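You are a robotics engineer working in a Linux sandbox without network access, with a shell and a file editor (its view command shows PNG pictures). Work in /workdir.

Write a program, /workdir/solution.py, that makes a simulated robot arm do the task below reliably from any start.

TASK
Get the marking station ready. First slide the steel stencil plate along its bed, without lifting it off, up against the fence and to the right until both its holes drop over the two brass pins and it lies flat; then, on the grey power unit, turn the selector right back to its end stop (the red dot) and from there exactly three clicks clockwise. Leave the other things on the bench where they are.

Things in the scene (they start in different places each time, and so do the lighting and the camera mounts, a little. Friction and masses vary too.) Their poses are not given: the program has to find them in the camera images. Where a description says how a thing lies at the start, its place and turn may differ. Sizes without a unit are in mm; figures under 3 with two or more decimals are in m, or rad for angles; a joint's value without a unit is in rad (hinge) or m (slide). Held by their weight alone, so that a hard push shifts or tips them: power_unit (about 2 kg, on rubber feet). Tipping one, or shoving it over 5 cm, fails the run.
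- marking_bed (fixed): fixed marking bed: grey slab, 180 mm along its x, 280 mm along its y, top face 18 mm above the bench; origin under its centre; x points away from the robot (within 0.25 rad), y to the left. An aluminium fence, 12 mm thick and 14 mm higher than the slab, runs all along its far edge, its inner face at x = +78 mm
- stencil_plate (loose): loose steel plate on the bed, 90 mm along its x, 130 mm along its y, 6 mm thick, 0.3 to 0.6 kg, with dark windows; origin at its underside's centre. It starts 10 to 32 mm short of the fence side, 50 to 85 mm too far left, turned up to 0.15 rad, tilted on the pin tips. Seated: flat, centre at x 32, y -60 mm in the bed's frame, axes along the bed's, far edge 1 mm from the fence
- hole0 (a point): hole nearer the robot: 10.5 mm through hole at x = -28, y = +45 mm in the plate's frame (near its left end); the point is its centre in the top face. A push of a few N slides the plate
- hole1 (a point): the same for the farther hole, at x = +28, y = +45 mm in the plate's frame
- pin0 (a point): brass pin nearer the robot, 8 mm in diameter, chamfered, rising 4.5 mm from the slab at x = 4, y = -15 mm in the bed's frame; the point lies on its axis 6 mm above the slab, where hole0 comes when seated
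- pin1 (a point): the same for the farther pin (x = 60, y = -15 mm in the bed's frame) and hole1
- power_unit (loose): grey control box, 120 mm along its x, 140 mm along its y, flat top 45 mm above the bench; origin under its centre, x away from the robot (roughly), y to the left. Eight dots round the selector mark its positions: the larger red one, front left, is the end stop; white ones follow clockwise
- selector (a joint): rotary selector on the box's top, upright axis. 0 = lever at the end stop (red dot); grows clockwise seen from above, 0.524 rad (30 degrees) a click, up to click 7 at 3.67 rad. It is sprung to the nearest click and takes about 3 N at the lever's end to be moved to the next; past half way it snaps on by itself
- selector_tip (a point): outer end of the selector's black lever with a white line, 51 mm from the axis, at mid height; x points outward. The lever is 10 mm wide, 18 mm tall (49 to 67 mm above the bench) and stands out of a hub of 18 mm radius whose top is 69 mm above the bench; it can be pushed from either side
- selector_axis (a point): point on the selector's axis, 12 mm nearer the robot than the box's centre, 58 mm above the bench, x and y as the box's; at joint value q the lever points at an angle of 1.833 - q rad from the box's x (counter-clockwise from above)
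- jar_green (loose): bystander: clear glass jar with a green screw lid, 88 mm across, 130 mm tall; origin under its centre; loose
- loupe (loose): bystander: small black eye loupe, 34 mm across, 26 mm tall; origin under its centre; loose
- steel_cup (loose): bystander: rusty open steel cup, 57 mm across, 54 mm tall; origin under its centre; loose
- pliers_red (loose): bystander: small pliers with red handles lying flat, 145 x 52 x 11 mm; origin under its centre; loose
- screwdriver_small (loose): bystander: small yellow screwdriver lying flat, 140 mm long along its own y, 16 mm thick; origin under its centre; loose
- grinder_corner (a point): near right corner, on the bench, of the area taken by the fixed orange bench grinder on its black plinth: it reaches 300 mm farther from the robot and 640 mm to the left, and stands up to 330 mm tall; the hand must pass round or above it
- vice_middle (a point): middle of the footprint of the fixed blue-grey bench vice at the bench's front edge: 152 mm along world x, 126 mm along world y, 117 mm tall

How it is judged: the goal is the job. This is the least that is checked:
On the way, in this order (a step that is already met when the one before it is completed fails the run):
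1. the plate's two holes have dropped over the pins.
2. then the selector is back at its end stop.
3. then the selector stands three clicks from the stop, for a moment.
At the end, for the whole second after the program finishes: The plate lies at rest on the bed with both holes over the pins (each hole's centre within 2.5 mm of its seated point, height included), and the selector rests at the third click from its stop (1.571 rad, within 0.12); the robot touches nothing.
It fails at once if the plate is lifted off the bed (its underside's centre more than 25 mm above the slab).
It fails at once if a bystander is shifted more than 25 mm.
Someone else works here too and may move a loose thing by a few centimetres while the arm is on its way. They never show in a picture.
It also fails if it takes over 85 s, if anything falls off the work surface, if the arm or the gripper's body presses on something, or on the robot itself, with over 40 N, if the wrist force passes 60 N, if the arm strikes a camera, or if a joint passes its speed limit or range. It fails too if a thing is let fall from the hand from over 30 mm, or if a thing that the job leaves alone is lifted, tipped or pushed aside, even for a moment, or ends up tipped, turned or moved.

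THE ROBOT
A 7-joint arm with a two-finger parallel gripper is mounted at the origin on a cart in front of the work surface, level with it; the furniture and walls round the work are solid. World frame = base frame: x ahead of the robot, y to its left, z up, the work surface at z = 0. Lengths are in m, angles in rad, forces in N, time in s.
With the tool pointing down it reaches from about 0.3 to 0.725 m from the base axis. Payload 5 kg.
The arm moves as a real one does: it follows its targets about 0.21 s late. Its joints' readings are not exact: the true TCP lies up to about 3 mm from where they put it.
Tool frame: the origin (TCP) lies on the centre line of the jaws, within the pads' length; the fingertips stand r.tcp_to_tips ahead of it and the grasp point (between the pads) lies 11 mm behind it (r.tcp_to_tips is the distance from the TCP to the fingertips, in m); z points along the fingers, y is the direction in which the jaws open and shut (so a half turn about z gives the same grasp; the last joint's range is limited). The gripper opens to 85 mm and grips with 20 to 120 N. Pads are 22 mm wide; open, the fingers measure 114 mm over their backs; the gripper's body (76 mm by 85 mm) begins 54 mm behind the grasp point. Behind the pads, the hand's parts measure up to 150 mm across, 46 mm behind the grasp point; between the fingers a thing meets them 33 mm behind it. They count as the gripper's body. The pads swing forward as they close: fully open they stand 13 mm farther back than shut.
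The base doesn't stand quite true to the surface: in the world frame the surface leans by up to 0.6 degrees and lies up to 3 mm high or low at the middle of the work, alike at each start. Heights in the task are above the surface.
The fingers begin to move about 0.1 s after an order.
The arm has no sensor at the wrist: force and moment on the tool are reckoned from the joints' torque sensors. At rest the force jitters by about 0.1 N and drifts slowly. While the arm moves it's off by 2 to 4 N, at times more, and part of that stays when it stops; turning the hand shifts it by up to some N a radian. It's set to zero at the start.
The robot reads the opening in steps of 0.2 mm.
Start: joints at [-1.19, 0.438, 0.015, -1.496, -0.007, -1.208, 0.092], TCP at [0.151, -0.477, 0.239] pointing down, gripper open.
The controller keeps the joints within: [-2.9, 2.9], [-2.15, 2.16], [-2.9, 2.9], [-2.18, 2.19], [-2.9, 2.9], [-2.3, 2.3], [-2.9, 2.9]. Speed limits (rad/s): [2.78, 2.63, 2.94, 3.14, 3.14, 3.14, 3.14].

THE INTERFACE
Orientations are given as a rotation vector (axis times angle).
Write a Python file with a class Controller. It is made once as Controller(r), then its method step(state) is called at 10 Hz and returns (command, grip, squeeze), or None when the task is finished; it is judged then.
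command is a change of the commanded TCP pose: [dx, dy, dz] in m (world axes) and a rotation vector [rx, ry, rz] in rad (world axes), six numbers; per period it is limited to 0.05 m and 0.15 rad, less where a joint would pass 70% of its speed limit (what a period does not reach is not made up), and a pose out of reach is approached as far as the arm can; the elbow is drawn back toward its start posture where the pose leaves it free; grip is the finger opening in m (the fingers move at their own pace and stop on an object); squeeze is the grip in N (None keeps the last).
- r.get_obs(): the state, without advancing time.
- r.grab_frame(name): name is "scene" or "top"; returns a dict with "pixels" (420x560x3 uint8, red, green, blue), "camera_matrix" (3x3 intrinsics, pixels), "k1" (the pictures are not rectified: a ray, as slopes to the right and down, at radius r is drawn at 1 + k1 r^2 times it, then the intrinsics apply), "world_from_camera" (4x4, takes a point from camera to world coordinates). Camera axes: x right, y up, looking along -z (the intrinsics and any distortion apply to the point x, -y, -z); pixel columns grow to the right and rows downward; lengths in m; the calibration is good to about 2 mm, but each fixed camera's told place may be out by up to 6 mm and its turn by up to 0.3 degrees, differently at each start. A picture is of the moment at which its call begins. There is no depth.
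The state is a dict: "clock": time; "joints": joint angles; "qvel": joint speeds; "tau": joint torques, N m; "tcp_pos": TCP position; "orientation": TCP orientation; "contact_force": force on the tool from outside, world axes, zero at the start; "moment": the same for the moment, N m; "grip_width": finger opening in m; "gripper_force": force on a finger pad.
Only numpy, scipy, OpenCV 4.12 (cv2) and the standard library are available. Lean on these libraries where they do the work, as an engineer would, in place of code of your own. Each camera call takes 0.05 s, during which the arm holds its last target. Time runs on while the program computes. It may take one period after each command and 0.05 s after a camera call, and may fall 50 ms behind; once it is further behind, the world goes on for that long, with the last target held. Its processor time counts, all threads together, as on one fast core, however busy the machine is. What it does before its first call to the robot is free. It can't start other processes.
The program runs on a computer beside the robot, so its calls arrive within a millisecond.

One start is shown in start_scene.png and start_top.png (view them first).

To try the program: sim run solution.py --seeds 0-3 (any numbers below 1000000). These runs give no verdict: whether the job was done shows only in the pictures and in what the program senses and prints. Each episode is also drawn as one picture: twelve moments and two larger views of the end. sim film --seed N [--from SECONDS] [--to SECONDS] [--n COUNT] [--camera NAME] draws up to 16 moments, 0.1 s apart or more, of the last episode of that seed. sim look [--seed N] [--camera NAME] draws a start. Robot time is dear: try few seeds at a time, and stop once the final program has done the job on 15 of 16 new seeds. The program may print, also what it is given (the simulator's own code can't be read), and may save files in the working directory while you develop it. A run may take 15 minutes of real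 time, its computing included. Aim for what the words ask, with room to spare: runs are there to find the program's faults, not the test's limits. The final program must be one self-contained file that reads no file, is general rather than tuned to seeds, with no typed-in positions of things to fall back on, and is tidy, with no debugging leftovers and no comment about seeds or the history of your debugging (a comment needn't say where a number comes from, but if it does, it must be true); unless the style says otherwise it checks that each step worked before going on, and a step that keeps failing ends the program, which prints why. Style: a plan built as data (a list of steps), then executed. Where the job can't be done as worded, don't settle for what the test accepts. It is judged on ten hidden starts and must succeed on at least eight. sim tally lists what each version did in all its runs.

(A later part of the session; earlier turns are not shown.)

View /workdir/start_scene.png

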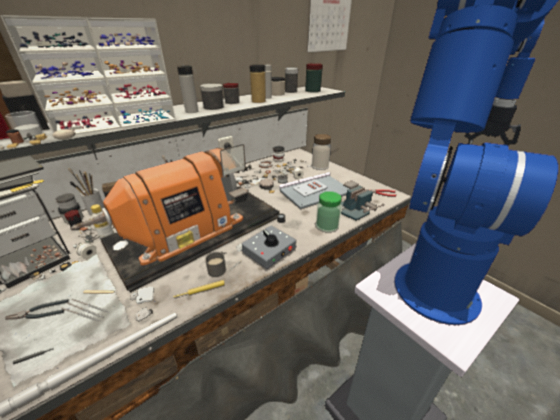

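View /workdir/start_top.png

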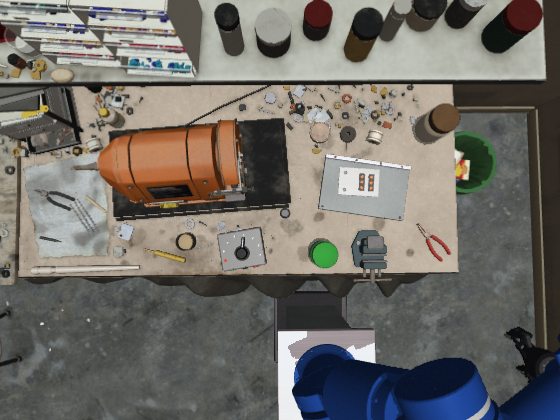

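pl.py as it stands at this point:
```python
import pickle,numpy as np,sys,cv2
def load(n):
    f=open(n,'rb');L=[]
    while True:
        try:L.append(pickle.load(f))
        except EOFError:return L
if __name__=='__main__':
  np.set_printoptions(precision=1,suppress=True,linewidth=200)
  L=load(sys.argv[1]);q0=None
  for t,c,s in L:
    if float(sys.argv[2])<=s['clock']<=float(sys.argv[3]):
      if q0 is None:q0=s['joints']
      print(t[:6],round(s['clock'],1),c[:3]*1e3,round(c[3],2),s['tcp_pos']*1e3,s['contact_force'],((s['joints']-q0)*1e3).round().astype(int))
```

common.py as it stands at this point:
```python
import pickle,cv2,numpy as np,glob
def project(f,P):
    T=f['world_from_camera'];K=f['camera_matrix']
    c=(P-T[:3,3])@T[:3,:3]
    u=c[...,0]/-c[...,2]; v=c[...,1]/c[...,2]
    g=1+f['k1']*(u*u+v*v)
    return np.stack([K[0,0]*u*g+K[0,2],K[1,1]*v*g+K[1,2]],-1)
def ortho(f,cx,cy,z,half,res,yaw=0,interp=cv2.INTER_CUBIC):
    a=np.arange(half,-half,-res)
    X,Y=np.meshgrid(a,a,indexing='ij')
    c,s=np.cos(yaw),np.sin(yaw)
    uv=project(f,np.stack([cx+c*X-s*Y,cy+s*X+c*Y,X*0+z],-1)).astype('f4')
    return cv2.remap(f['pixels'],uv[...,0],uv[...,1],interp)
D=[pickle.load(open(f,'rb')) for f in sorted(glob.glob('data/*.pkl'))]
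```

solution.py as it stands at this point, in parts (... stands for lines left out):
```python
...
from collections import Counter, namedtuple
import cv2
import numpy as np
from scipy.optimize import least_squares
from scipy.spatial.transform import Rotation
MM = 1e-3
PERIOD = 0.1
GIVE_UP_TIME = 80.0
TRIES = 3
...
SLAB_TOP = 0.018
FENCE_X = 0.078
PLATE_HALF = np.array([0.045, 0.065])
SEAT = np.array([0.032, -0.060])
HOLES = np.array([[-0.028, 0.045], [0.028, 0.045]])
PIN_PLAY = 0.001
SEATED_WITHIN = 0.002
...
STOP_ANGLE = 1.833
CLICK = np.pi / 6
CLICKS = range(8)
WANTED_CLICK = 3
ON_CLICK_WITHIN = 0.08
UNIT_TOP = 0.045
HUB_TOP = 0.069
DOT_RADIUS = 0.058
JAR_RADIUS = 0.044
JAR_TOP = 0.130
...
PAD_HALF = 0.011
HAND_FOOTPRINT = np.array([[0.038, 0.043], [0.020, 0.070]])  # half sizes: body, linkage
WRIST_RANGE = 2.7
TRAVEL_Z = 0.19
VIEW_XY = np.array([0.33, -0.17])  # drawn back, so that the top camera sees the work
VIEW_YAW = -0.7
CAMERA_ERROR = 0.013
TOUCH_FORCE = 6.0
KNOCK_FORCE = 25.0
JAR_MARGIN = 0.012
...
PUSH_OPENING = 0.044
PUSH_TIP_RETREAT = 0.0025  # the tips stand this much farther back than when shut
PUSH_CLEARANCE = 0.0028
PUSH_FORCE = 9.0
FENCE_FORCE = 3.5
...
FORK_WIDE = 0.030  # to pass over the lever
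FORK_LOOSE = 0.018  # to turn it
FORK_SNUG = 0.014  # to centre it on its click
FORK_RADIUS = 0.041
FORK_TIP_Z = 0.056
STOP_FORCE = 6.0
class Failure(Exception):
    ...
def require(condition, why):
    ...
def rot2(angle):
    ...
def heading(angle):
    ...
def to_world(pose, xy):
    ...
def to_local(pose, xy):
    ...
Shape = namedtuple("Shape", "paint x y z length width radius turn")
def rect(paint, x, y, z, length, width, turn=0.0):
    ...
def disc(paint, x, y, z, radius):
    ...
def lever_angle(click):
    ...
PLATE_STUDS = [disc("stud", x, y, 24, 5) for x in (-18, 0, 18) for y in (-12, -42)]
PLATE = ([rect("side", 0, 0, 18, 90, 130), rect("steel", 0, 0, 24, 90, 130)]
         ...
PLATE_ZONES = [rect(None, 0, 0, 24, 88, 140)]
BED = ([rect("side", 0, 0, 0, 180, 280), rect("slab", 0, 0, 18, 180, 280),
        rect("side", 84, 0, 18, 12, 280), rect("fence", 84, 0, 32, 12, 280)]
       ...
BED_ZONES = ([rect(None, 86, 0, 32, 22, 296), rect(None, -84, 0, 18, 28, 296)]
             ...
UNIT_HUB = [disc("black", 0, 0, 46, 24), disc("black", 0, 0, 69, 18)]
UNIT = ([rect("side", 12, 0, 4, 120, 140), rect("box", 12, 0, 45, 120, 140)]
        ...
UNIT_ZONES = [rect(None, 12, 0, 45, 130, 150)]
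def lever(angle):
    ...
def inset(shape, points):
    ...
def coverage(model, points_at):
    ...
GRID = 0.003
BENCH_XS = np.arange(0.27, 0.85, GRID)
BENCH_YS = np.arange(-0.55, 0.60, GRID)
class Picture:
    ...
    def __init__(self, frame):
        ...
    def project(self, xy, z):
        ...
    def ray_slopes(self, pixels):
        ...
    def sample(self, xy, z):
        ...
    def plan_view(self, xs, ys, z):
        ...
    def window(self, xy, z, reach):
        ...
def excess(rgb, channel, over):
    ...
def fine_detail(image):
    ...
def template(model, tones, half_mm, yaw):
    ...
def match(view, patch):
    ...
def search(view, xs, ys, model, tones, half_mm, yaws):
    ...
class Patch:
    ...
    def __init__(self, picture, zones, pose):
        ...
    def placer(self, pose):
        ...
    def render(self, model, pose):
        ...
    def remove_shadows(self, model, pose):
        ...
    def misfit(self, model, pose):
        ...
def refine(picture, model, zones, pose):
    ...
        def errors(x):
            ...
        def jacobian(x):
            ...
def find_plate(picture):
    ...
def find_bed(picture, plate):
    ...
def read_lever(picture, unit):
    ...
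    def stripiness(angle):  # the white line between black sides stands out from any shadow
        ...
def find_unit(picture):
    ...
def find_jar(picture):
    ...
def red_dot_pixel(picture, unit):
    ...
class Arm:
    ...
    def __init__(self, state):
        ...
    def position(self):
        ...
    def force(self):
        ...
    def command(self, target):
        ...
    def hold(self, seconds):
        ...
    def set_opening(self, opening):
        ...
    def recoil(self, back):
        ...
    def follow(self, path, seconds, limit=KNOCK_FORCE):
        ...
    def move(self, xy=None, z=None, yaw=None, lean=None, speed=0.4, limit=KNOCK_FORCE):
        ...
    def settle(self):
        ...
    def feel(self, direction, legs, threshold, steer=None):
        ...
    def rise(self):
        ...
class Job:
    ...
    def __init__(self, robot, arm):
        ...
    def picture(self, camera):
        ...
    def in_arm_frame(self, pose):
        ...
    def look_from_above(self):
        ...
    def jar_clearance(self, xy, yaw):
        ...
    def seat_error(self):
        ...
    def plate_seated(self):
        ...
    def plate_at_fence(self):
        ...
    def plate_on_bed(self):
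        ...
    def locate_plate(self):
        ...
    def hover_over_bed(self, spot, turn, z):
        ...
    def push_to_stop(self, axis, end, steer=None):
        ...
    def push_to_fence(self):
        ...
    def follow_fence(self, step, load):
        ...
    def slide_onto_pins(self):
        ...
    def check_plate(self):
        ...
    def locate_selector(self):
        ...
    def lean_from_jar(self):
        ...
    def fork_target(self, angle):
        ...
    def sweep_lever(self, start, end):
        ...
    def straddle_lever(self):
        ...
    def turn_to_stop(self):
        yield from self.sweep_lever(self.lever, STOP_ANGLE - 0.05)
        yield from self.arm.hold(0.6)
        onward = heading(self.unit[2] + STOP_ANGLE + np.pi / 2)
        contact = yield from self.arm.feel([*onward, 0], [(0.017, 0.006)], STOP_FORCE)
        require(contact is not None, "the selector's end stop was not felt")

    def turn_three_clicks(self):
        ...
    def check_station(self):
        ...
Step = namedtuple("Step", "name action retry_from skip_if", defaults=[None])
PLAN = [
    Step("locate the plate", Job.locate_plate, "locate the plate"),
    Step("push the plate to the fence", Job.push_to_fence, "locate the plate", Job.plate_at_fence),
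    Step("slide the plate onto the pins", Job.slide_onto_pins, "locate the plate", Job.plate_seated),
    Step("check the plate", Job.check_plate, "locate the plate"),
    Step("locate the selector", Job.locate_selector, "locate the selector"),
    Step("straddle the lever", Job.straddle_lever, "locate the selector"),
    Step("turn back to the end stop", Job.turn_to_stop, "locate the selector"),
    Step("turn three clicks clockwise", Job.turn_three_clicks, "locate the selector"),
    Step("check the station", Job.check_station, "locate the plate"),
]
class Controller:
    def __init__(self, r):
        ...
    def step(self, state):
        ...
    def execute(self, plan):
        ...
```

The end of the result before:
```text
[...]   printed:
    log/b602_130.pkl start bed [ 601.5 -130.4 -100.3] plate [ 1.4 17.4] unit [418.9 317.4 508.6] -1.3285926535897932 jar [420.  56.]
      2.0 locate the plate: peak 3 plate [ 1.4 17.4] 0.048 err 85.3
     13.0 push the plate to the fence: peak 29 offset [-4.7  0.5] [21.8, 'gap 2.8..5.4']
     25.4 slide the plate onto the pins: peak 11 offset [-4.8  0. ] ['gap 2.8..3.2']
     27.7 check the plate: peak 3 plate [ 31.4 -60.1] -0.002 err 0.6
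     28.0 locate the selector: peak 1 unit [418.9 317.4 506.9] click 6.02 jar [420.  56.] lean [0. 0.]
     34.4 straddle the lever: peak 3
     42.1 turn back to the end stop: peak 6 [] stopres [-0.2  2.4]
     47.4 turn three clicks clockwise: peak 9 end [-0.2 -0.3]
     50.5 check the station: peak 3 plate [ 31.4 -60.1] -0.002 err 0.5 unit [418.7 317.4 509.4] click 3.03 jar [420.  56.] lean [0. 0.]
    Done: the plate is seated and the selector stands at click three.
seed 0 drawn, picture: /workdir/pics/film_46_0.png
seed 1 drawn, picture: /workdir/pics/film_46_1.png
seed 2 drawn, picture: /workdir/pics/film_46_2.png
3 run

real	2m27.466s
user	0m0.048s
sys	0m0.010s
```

```bash
cd /workdir; sed -i 's/\[(0.017, 0.006)\]/[(0.020, 0.006)]/' solution.py; cat solution.py tail.py > dev.py; time sim run dev.py --seeds 3-10 | grep -v drawn
```

```text
seed 3: ran (52.36 s, 0.61 s of it while the program computed)
  peaks (forces smoothed over 0.04 s; joint_speed as a share of its limit): {'wrist_N': 25.19, 'joint_speed': 0.67}
  printed:
    log/b608_193.pkl start bed [ 607.8 -193.4   51.5] plate [ 0.8 19.9] unit [ 415.9  304.1 -311.5] -1.8212917352885167 jar [450.  50.]
      2.1 locate the plate: peak 4 plate [ 0.8 20. ] -0.117 err 86.8
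     13.7 push the plate to the fence: peak 23 offset [0.1 0. ] [22.1, 'gap 2.8..5.7']
     25.3 slide the plate onto the pins: peak 23 offset [-0.2  6.7] ['gap 2.2..4.9']
     27.6 check the plate: peak 4 plate [ 31.8 -59.8] -0.003 err 0.3
     27.8 locate the selector: peak 3 unit [ 415.9  304.1 -313.2] click 6.98 jar [450.  50.] lean [0. 0.]
     34.2 straddle the lever: peak 3
     42.6 turn back to the end stop: peak 7 [] stopres [-0.3  1.8]
     47.9 turn three clicks clockwise: peak 8 end [ 0.1 -0.3]
     50.9 check the station: peak 3 plate [ 31.8 -59.8] -0.003 err 0.3 unit [ 416.5  303.9 -313.8] click 3.02 jar [450.  50.] lean [0. 0.]
    Done: the plate is seated and the selector stands at click three.
seed 4: ran (52.87 s, 0.62 s of it while the program computed)
  peaks (forces smoothed over 0.04 s; joint_speed as a share of its limit): {'wrist_N': 23.17, 'joint_speed': 0.41}
  printed:
    log/b592_143.pkl start bed [ 591.8 -143.   139.7] plate [14.3 23.3] unit [427.4 264.4 154.8] -1.3085926535897932 jar [417.  35.]
      2.0 locate the plate: peak 4 plate [14.3 23.3] -0.055 err 86.1
     14.7 push the plate to the fence: peak 19 offset [7.5 1.1] [22.0, 'gap 2.8..5.3']
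     27.4 slide the plate onto the pins: peak 25 offset [ 7.8 -1.5] ['gap 2.4..4.8']
     29.7 check the plate: peak 3 plate [ 32.2 -58.3] 0.000 err 1.8
     29.9 locate the selector: peak 3 unit [427.4 264.4 154.5] click 6.00 jar [417.  35.] lean [0. 0.]
     36.2 straddle the lever: peak 3
     43.2 turn back to the end stop: peak 13 [] stopres [-0.4 -1.2]
     48.5 turn three clicks clockwise: peak 7 end [-0.1 -0. ]
     51.4 check the station: peak 7 plate [ 32.2 -58.3] 0.000 err 1.8 unit [427.6 264.5 154.8] click 3.04 jar [417.  35.] lean [0. 0.]
    Done: the plate is seated and the selector stands at click three.
seed 5: ran (47.86 s, 0.61 s of it while the program computed)
  peaks (forces smoothed over 0.04 s; joint_speed as a share of its limit): {'wrist_N': 27.95, 'joint_speed': 0.4}
  printed:
    log/b602_82.pkl start bed [601.9 -81.9  73.7] plate [5.3 1.5] unit [ 417.2  311.5 -340.7] 1.2885015305021263 jar [426.  17.]
      2.0 locate the plate: peak 3 plate [5.3 1.5] -0.143 err 68.0
     14.1 push the plate to the fence: peak 26 offset [2.2 0.2] [21.7, 'gap 2.8..5.4']
     26.0 slide the plate onto the pins: peak 19 offset [2.2 0.4] ['gap 2.2..5.3']
     28.4 check the plate: peak 3 plate [ 31.5 -59.4] -0.003 err 0.8
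     28.7 locate the selector: peak 1 unit [ 417.2  311.5 -340.8] click 1.04 jar [426.  17.] lean [0. 0.]
     35.3 straddle the lever: peak 6
     38.1 turn back to the end stop: peak 9 [] stopres [ 0.  -3.8]
     43.4 turn three clicks clockwise: peak 7 end [ 0.1 -0.3]
     46.4 check the station: peak 4 plate [ 31.5 -59.4] -0.003 err 0.8 unit [ 417.3  311.5 -340.6] click 3.05 jar [426.  17.] lean [0. 0.]
    Done: the plate is seated and the selector stands at click three.
seed 6: ran (48.71 s, 0.56 s of it while the program computed)
  peaks (forces smoothed over 0.04 s; joint_speed as a share of its limit): {'wrist_N': 26.25, 'joint_speed': 0.44}
  printed:
    log/b615_93.pkl start bed [614.8 -93.2 -58.6] plate [22.6 13.8] unit [442.3 254.8 298.8] 1.3139513774519136 jar [417.  35.]
      2.0 locate the plate: peak 4 plate [22.6 13.8] -0.053 err 75.5
     13.6 push the plate to the fence: peak 26 offset [-1.5  0.1] [21.6, 'gap 2.8..5.2']
     25.4 slide the plate onto the pins: peak 13 offset [-1.2  4.1] ['gap 2.6..3.3']
     27.9 check the plate: peak 4 plate [ 32.2 -59.6] -0.003 err 0.6
     28.1 locate the selector: peak 3 unit [442.3 254.8 298.8] click 0.99 jar [417.  35.] lean [0. 0.]
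     35.4 straddle the lever: peak 8
     39.0 turn back to the end stop: peak 8 [] stopres [-0.1  0.8]
     44.3 turn three clicks clockwise: peak 10 end [-0.2 -0.3]
     47.2 check the station: peak 6 plate [ 32.2 -59.6] -0.003 err 0.6 unit [442.4 254.9 298.2] click 3.01 jar [417.  35.] lean [0. 0.]
    Done: the plate is seated and the selector stands at click three.
seed 7: ran (50.2 s, 0.65 s of it while the program computed)
  peaks (forces smoothed over 0.04 s; joint_speed as a share of its limit): {'wrist_N': 20.85, 'joint_speed': 0.44}
  printed:
    log/b622_139.pkl start bed [ 621.7 -138.8 -156.3] plate [ 3.5 -4.8] unit [419.7 362.4 -50.1] -0.27684494934298265 jar [444.   2.]
      2.0 locate the plate: peak 3 plate [ 3.5 -4.8] 0.129 err 67.8
     13.3 push the plate to the fence: peak 23 offset [-2.7  0.4] [21.9, 'gap 2.7..5.1']
     24.8 slide the plate onto the pins: peak 11 offset [-2.6  0.9] ['gap 2.7..3.3']
     27.2 check the plate: peak 3 plate [ 31.9 -59.5] 0.000 err 0.6
     27.4 locate the selector: peak 2 unit [419.7 362.5 -50. ] click 4.03 jar [444.   2.] lean [0. 0.]
     34.2 straddle the lever: peak 5
     40.2 turn back to the end stop: peak 6 [] stopres [-0.3  1.6]
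     45.5 turn three clicks clockwise: peak 10 end [ 0.  -0.3]
     48.7 check the station: peak 3 plate [ 31.9 -59.5] 0.000 err 0.6 unit [419.8 362.1 -51.7] click 3.04 jar [444.   2.] lean [0. 0.]
    Done: the plate is seated and the selector stands at click three.
seed 8: ran (51.94 s, 0.59 s of it while the program computed)
  peaks (forces smoothed over 0.04 s; joint_speed as a share of its limit): {'wrist_N': 24.1, 'joint_speed': 0.39}
  printed:
    log/b631_157.pkl start bed [ 631.2 -157.    68.6] plate [ 2.6 10.7] unit [434.  283.8 193.3] -0.8004437249412814 jar [408.  14.]
      2.0 locate the plate: peak 3 plate [ 2.6 10.7] -0.099 err 77.3
     14.0 push the plate to the fence: peak 20 offset [2.1 0.1] [22.0, 'gap 2.8..5.4']
     26.1 slide the plate onto the pins: peak 25 offset [1.9 2.1] ['gap 2.4..4.9']
     28.5 check the plate: peak 4 plate [ 32.6 -59.6] -0.002 err 0.8
     28.7 locate the selector: peak 2 unit [434.  283.8 193.4] click 5.03 jar [408.  14.] lean [0. 0.]
     35.2 straddle the lever: peak 4
     42.2 turn back to the end stop: peak 14 [] stopres [-0.3  2.9]
     47.5 turn three clicks clockwise: peak 10 end [-0.1 -0.1]
     50.5 check the station: peak 7 plate [ 32.6 -59.6] -0.002 err 0.8 unit [433.9 283.9 189.8] click 3.02 jar [408.  14.] lean [0. 0.]
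    Done: the plate is seated and the selector stands at click three.
seed 9: ran (49.18 s, 0.62 s of it while the program computed)
  peaks (forces smoothed over 0.04 s; joint_speed as a share of its limit): {'wrist_N': 25.91, 'joint_speed': 0.4}
  printed:
    log/b625_72.pkl start bed [625.3 -72.1 109.6] plate [ 2.6 -8.2] unit [412.  305.8  82.7] 0.24675382625531606 jar [414.  32.]
      2.0 locate the plate: peak 3 plate [ 2.6 -8.2] 0.084 err 63.5
     13.2 push the plate to the fence: peak 24 offset [-5.7 -0.6] [21.7, 'gap 2.8..5.5']
     24.6 slide the plate onto the pins: peak 18 offset [-5.7 -0.6] ['gap 2.3..4.8']
     27.0 check the plate: peak 3 plate [ 32.  -59.1] 0.002 err 0.9
     27.2 locate the selector: peak 2 unit [412.  305.9  82.8] click 3.03 jar [414.  32.] lean [0. 0.]
     33.8 straddle the lever: peak 5
     39.4 turn back to the end stop: peak 8 [] stopres [-0.2  3.7]
     44.6 turn three clicks clockwise: peak 11 end [-0.1 -0.3]
     47.6 check the station: peak 5 plate [ 32.  -59.1] 0.002 err 0.9 unit [412.4 305.8  82. ] click 3.04 jar [414.  32.] lean [0. 0.]
    Done: the plate is seated and the selector stands at click three.
seed 10: ran (50.9 s, 0.55 s of it while the program computed)
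  peaks (forces smoothed over 0.04 s; joint_speed as a share of its limit): {'wrist_N': 30.54, 'joint_speed': 0.45}
  printed:
    log/b607_139.pkl start bed [ 606.5 -138.8 -201. ] plate [11.1  2.7] unit [448.1 277.9 405.9] -0.26684494934298264 jar [399.  35.]
      2.0 locate the plate: peak 3 plate [11.1  2.7] -0.038 err 66.6
     13.9 push the plate to the fence: peak 30 offset [ 1.5 -0.3] [21.8, 'gap 2.8..5.4']
     26.0 slide the plate onto the pins: peak 13 offset [ 1.1 -2. ] ['gap 2.7..3.4']
     28.4 check the plate: peak 2 plate [ 32.1 -59.7] -0.002 err 0.4
     28.6 locate the selector: peak 1 unit [448.2 278.1 408.4] click 4.03 jar [399.  35.] lean [0. 0.]
     35.0 straddle the lever: peak 4
     41.1 turn back to the end stop: peak 10 [] stopres [-0.2  2.4]
     46.4 turn three clicks clockwise: peak 6 end [-0.2  0. ]
     49.4 check the station: peak 3 plate [ 32.1 -59.7] -0.002 err 0.4 unit [448.2 278.1 406.7] click 3.03 jar [399.  35.] lean [0. 0.]
    Done: the plate is seated and the selector stands at click three.
8 run

real	5m16.059s
user	0m0.042s
sys	0m0.020s
```

```bash
cd /workdir; python3 pl.py log/b592_143.pkl 24.9 27.4|cut -c1-82; echo; python3 pl.py log/b631_157.pkl 24.6 26|cut -c1-82; echo; python3 pl.py log/b602_82.pkl 36.3 38.6|cut -c1-82;echo; python3 pl.py log/b592_143.pkl 41.5 43.5|cut -c1-82
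python3 - <<'E'
from pl import *
import solution as S,glob
from common import ortho
W=900;T=[];H=[]
for n in sorted(glob.glob('log/b*.pkl')):
    L=load(n);P=load(n+'.p');f=P[0][2];pic=S.Picture(f);p=S.find_plate(pic);b=S.find_bed(pic,p)
    im=np.full((150,2*W//2,3),255,'u1');pl=S.to_local(b,p[:2])*1e3
    z0=min(s['tcp_pos'][2] for t,c,s in L if t.startswith('push'))
    for k,(tag,ax) in enumerate((('push',0),('slide',1))):
        X=np.array([[*S.to_local(b,s['tcp_pos'][:2]),s['tcp_pos'][2]-z0,np.linalg.norm(s['contact_force'])] for t,c,s in L if t.startswith(tag) and s['tcp_pos'][2]<z0+.012])
        g=(lambda v:(v+95)*4) if ax==0 else (lambda v:350+(140-v)*4)
        for col,y in(((0,0,255),X[:,2]*1e4),((255,0,0),X[:,3]*3)):
            cv2.polylines(im,[np.c_[g(X[:,ax]*1e3),140-y].astype('i4')],False,col)
        e=int(g(pl[0]-56 if ax==0 else pl[1]+76));cv2.line(im,(e,0),(e,150),(0,160,0))
    cv2.line(im,(0,140),(W,140),0);cv2.line(im,(0,80),(W,80),(160,160,160));cv2.putText(im,n,(380,15),0,.5,0);T.append(im)
    H.append(ortho(P[-1][2],*S.to_world(b,[.032,-.04]),.024,.075,.0005,b[2])[:300,:300,::-1])
T+=[T[0]*0]*(len(T)%2);H+=[H[0]*0]*(-len(H)%6)
cv2.imwrite('z.png',np.vstack([np.hstack(T[i:i+2]) for i in range(0,len(T),2)]+[np.hstack(H[i:i+6]) for i in range(0,len(H),6)]))
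E
```

View /workdir/z.png

```text
slide  25.0 [ 627.8 -117.    23.4] -1.45 [ 628.8 -115.1   26.2] [-4.4  8.9 18.3] [
slide  25.1 [ 627.9 -117.7   23.3] -1.45 [ 628.9 -115.9   26.2] [-3.5  9.2 19. ] [
slide  25.2 [ 628.  -118.5   23.4] -1.45 [ 629.  -116.6   26.2] [-2.4  8.  18.2] [
slide  25.3 [ 628.1 -119.3   23.4] -1.45 [ 629.2 -117.9   26.2] [-3.9  6.9 17.4] [
slide  25.4 [ 628.2 -120.1   23.3] -1.45 [ 629.3 -118.9   26.2] [-3.4  5.4 17.2] [
slide  25.5 [ 628.3 -120.9   23.3] -1.45 [ 629.5 -119.7   26.2] [-3.   5.6 17.5] [
slide  25.6 [ 628.5 -121.7   23.3] -1.45 [ 629.6 -120.5   26.2] [-2.5  6.2 17.5] [
slide  25.7 [ 628.6 -122.5   23.3] -1.45 [ 629.7 -121.6   26.2] [-1.2  2.  15.1] [
slide  25.8 [ 628.7 -123.3   23.3] -1.45 [ 629.4 -122.7   25.6] [2.6 2.8 4.3] [-13
slide  25.9 [ 628.9 -124.1   23.9] -1.45 [ 629.7 -122.9   25.2] [-0.1  4.5 13.8] [
slide  26.0 [ 629.  -124.9   24.3] -1.45 [ 629.9 -123.4   25.4] [1.4 5.5 9.2] [-16
slide  26.1 [ 629.2 -125.6   24.1] -1.45 [ 629.9 -124.3   25.6] [1.6 5.  4.6] [-17
slide  26.2 [ 629.3 -126.4   23.9] -1.45 [ 629.8 -124.8   25.5] [1.4 7.7 7.1] [-19
slide  26.3 [ 629.5 -127.2   24. ] -1.45 [ 629.9 -124.9   25.4] [-0.1  9.4  9.9] [
slide  26.4 [ 629.6 -128.    24.1] -1.45 [ 629.9 -125.1   25.4] [-1.9 12.4 11.2] [
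slide  26.5 [ 629.  -123.3   24.1] -1.45 [ 629.9 -125.2   25.3] [-3.4 13.4 12.2] [
slide  26.6 [ 628.9 -122.7   24.9] -1.45 [ 630.  -125.2   25.4] [-3.9 12.2 12.5] [
slide  26.7 [ 628.7 -121.5   27.1] -1.45 [ 630.  -125.1   25.3] [-4.  12.3 12.4] [
slide  26.8 [ 628.5 -119.8   29.9] -1.45 [ 630.  -125.1   25.3] [-3.6 12.8 12.7] [
slide  26.9 [ 628.2 -118.1   32.7] -1.45 [ 629.8 -124.7   25.4] [-0.4  5.   9.4] [
slide  27.0 [ 628.  -116.8   34.9] -1.45 [ 629.6 -123.8   26.3] [ 0.6  1.1 -0.3] [
slide  27.1 [ 628.  -116.3   35.8] -1.45 [ 628.6 -121.7   28.8] [0.8 1.9 0.6] [-16
slide  27.2 [ 628.  -116.3   40.7] -1.45 [ 628.4 -118.9   32.6] [2.2 1.4 1.2] [-12
slide  27.3 [ 628.  -116.3   49.8] -1.45 [ 628.5 -117.2   37. ] [2.1 1.4 0.8] [ -9
slide  27.4 [ 628.  -116.3   54.8] -1.45 [ 627.5 -116.9   42.4] [ 1.   2.3 -0. ] [

slide  24.7 [ 663.  -137.5   23.5] -1.52 [ 664.4 -136.    26.1] [-1.5  5.7 13.2] [
slide  24.8 [ 663.1 -138.3   23.4] -1.52 [ 664.5 -136.6   26.2] [-1.1  5.5 11.6] [
slide  24.9 [ 663.2 -139.1   23.4] -1.52 [ 664.5 -137.4   26.2] [-0.7  8.2 12.6] [
slide  25.0 [ 663.3 -139.9   23.4] -1.52 [ 664.5 -137.6   26.1] [-1.5 10.9 14.6] [
slide  25.1 [ 663.4 -140.7   23.4] -1.52 [ 664.6 -137.7   26.1] [-2.3 12.8 15.2] [
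slide  25.2 [ 663.1 -135.8   23.4] -1.52 [ 664.6 -137.8   26.1] [-3.4 14.  17.6] [
slide  25.3 [ 663.  -135.3   24.3] -1.52 [ 664.7 -137.8   26.1] [-3.7 12.7 17.5] [
slide  25.4 [ 662.9 -134.    26.6] -1.52 [ 664.7 -137.7   26.1] [-3.8 12.6 17.5] [
slide  25.5 [ 662.8 -132.3   29.6] -1.52 [ 664.7 -137.7   26.1] [-3.8 13.5 17.4] [
slide  25.6 [ 662.7 -130.6   32.6] -1.52 [ 664.5 -137.5   26.1] [ 0.5  6.8 15.5] [
slide  25.7 [ 662.6 -129.3   34.9] -1.52 [ 664.1 -136.7   26.9] [0.1 1.8 0.1] [-4 
slide  25.8 [ 662.6 -128.8   35.8] -1.52 [ 663.2 -135.    29. ] [-1.4  2.  -1.1] [
slide  25.9 [ 662.6 -128.8   40.7] -1.52 [ 662.7 -132.3   32.3] [-0.5  2.4 -0.8] [
slide  26.0 [ 662.6 -128.8   49.9] -1.52 [ 662.8 -130.4   36.7] [-1.2  1.   0.6] [

turn b 36.4 [427.  352.1  64. ] 1.38 [430.3 350.9  61.2] [ 3.4 -5.4 -1.7] [0 0 0 0
turn b 36.5 [425.8 352.4  64. ] 1.41 [428.3 351.6  61.2] [ 4.  -3.6 -1.4] [ -1  -3
turn b 36.6 [424.9 352.5  64. ] 1.44 [426.8 352.1  61.2] [ 2.3 -4.  -1.3] [ -1  -6
turn b 36.7 [424.6 352.5  64. ] 1.44 [425.4 352.2  61.5] [ 2.  -4.5 -0.7] [ -1  -9
turn b 36.8 [424.6 352.5  64. ] 1.44 [424.3 352.4  62.5] [ 0.9 -4.8 -0.3] [  -1  -
turn b 36.9 [424.6 352.5  64. ] 1.44 [424.7 352.7  63.8] [-0.  -4.7 -0.3] [  -1  -
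turn b 37.0 [424.6 352.5  64. ] 1.44 [424.8 352.9  64.1] [ 0.7 -5.1 -0.9] [  -1  -
turn b 37.1 [424.6 352.5  64. ] 1.44 [424.1 352.9  63.9] [ 1.4 -3.5 -0.3] [  -1  -
turn b 37.2 [424.6 352.5  64. ] 1.44 [423.8 351.8  64. ] [-2.9  0.9 -1.9] [   1  -
turn b 37.3 [424.6 352.5  64. ] 1.44 [423.5 350.9  64.2] [-3.5 -0.  -1.3] [   5  -
turn b 37.4 [424.  352.6  64. ] 1.44 [423.1 350.5  64.3] [-2.5 -2.  -1.1] [   8  -
turn b 37.5 [423.4 352.6  64. ] 1.44 [423.5 350.8  65.1] [-4.2 -6.1 -4.5] [  12  -
turn b 37.6 [422.9 352.7  64. ] 1.44 [424.  351.3  65.9] [-2.5 -7.1 -3.4] [  16  -
turn b 37.7 [422.3 352.7  64. ] 1.44 [423.9 351.8  66.5] [-1.  -5.7 -2.9] [  21  -
turn b 37.8 [421.7 352.7  64. ] 1.44 [423.4 352.2  66.7] [ 0.1 -5.3 -1.2] [  24  -
turn b 37.9 [421.1 352.8  64. ] 1.44 [423.2 352.7  66.1] [ 0.8 -5.1  1.4] [  28  -
turn b 38.0 [420.5 352.8  64. ] 1.44 [422.4 352.8  65.3] [ 2.3 -4.3  0.1] [  31  -
turn b 38.1 [424.4 352.5  64. ] 1.44 [421.6 352.6  64.8] [ 2.1 -3.4 -0. ] [  34  -
turn t 38.2 [420.8 352.8  64. ] 1.54 [422.6 352.9  64.8] [ 0.2 -4.9  0.4] [  35   
turn t 38.3 [421.4 352.8  64. ] 1.52 [422.8 353.1  64.7] [-0.2 -5.4 -0.3] [  35   
turn t 38.4 [422.3 352.7  64. ] 1.5 [422.8 353.1  64.7] [-0.  -4.   0.1] [  35   -
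turn t 38.5 [423.6 352.6  64. ] 1.47 [422.8 353.1  64.7] [ 0.8 -4.1 -0.7] [  35   
turn t 38.6 [425.2 352.4  64. ] 1.43 [422.8 353.1  64.7] [ 0.7 -5.7 -1. ] [  35   

turn b 41.5 [420.5 301.1  64. ] 1.94 [421.8 301.   62.9] [ 7.1  3.8 -0.5] [0 0 0 0
turn b 41.6 [420.5 301.1  64. ] 1.94 [420.8 300.2  63.7] [ 6.4  3.2 -0.4] [ 10  -2
turn b 41.7 [420.5 301.1  64. ] 1.94 [419.1 299.5  63.7] [ 5.3  3.4 -0.6] [ 19  -2
turn b 41.8 [420.5 301.1  64. ] 1.94 [418.  298.9  63.8] [ 6.7  2.7 -1.1] [ 28  -2
turn b 41.9 [420.5 301.1  64. ] 1.94 [419.6 299.9  65.2] [5.4 2.4 1.3] [ 37  -2 -4
turn b 42.0 [420.5 301.1  64. ] 1.94 [420.4 300.5  66.4] [ 1.8  3.2 -1.4] [ 45  -2
turn b 42.1 [420.5 301.1  64. ] 1.94 [420.9 300.9  67.2] [ 0.4  2.9 -1.6] [ 53  -2
turn b 42.2 [419.9 300.9  64. ] 1.94 [421.  300.9  66.7] [1.7 2.6 4.4] [ 60   1 -8
turn b 42.3 [419.4 300.6  64. ] 1.94 [420.6 300.8  65.7] [3.3 2.3 3.1] [ 67   5 -9
turn b 42.4 [418.8 300.4  64. ] 1.94 [420.2 300.6  64.9] [3.5 2.9 2.6] [  74    8 
turn b 42.5 [418.3 300.1  64. ] 1.94 [419.5 300.3  64.6] [4.4 2.2 1.9] [  81    9 
turn b 42.6 [417.7 299.9  64. ] 1.94 [419.1 300.1  64.7] [5.1 2.  1.4] [  88   10 
turn b 42.7 [417.2 299.7  64. ] 1.94 [418.6 299.9  64.7] [5.8 3.  1.1] [  95   10 
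turn b 42.8 [416.6 299.4  64. ] 1.94 [418.  299.8  64.6] [6.6 3.1 0.2] [ 101   11 
turn b 42.9 [416.1 299.2  64. ] 1.94 [417.3 299.5  64.6] [6.3 3.6 0.6] [ 107   12 
turn b 43.0 [415.5 298.9  64. ] 1.94 [416.7 299.1  64.5] [ 6.4  3.6 -0.1] [ 113   
turn b 43.1 [415.  298.7  64. ] 1.94 [416.2 298.8  64.5] [ 6.7  3.7 -0.1] [ 119   
turn b 43.2 [417.9 300.   64. ] 1.94 [415.7 298.6  64.6] [ 6.1  3.3 -0.8] [ 124   
turn t 43.3 [416.9 299.5  64. ] 2.03 [416.8 299.2  64.7] [ 5.5  3.7 -0.4] [ 128   
turn t 43.4 [417.4 299.8  64. ] 2.02 [417.7 299.6  64.6] [4.8 3.9 0.1] [ 128   18 
turn t 43.5 [418.3 300.2  64. ] 1.99 [417.7 299.7  64.5] [ 5.4  3.7 -0.5] [ 128
```

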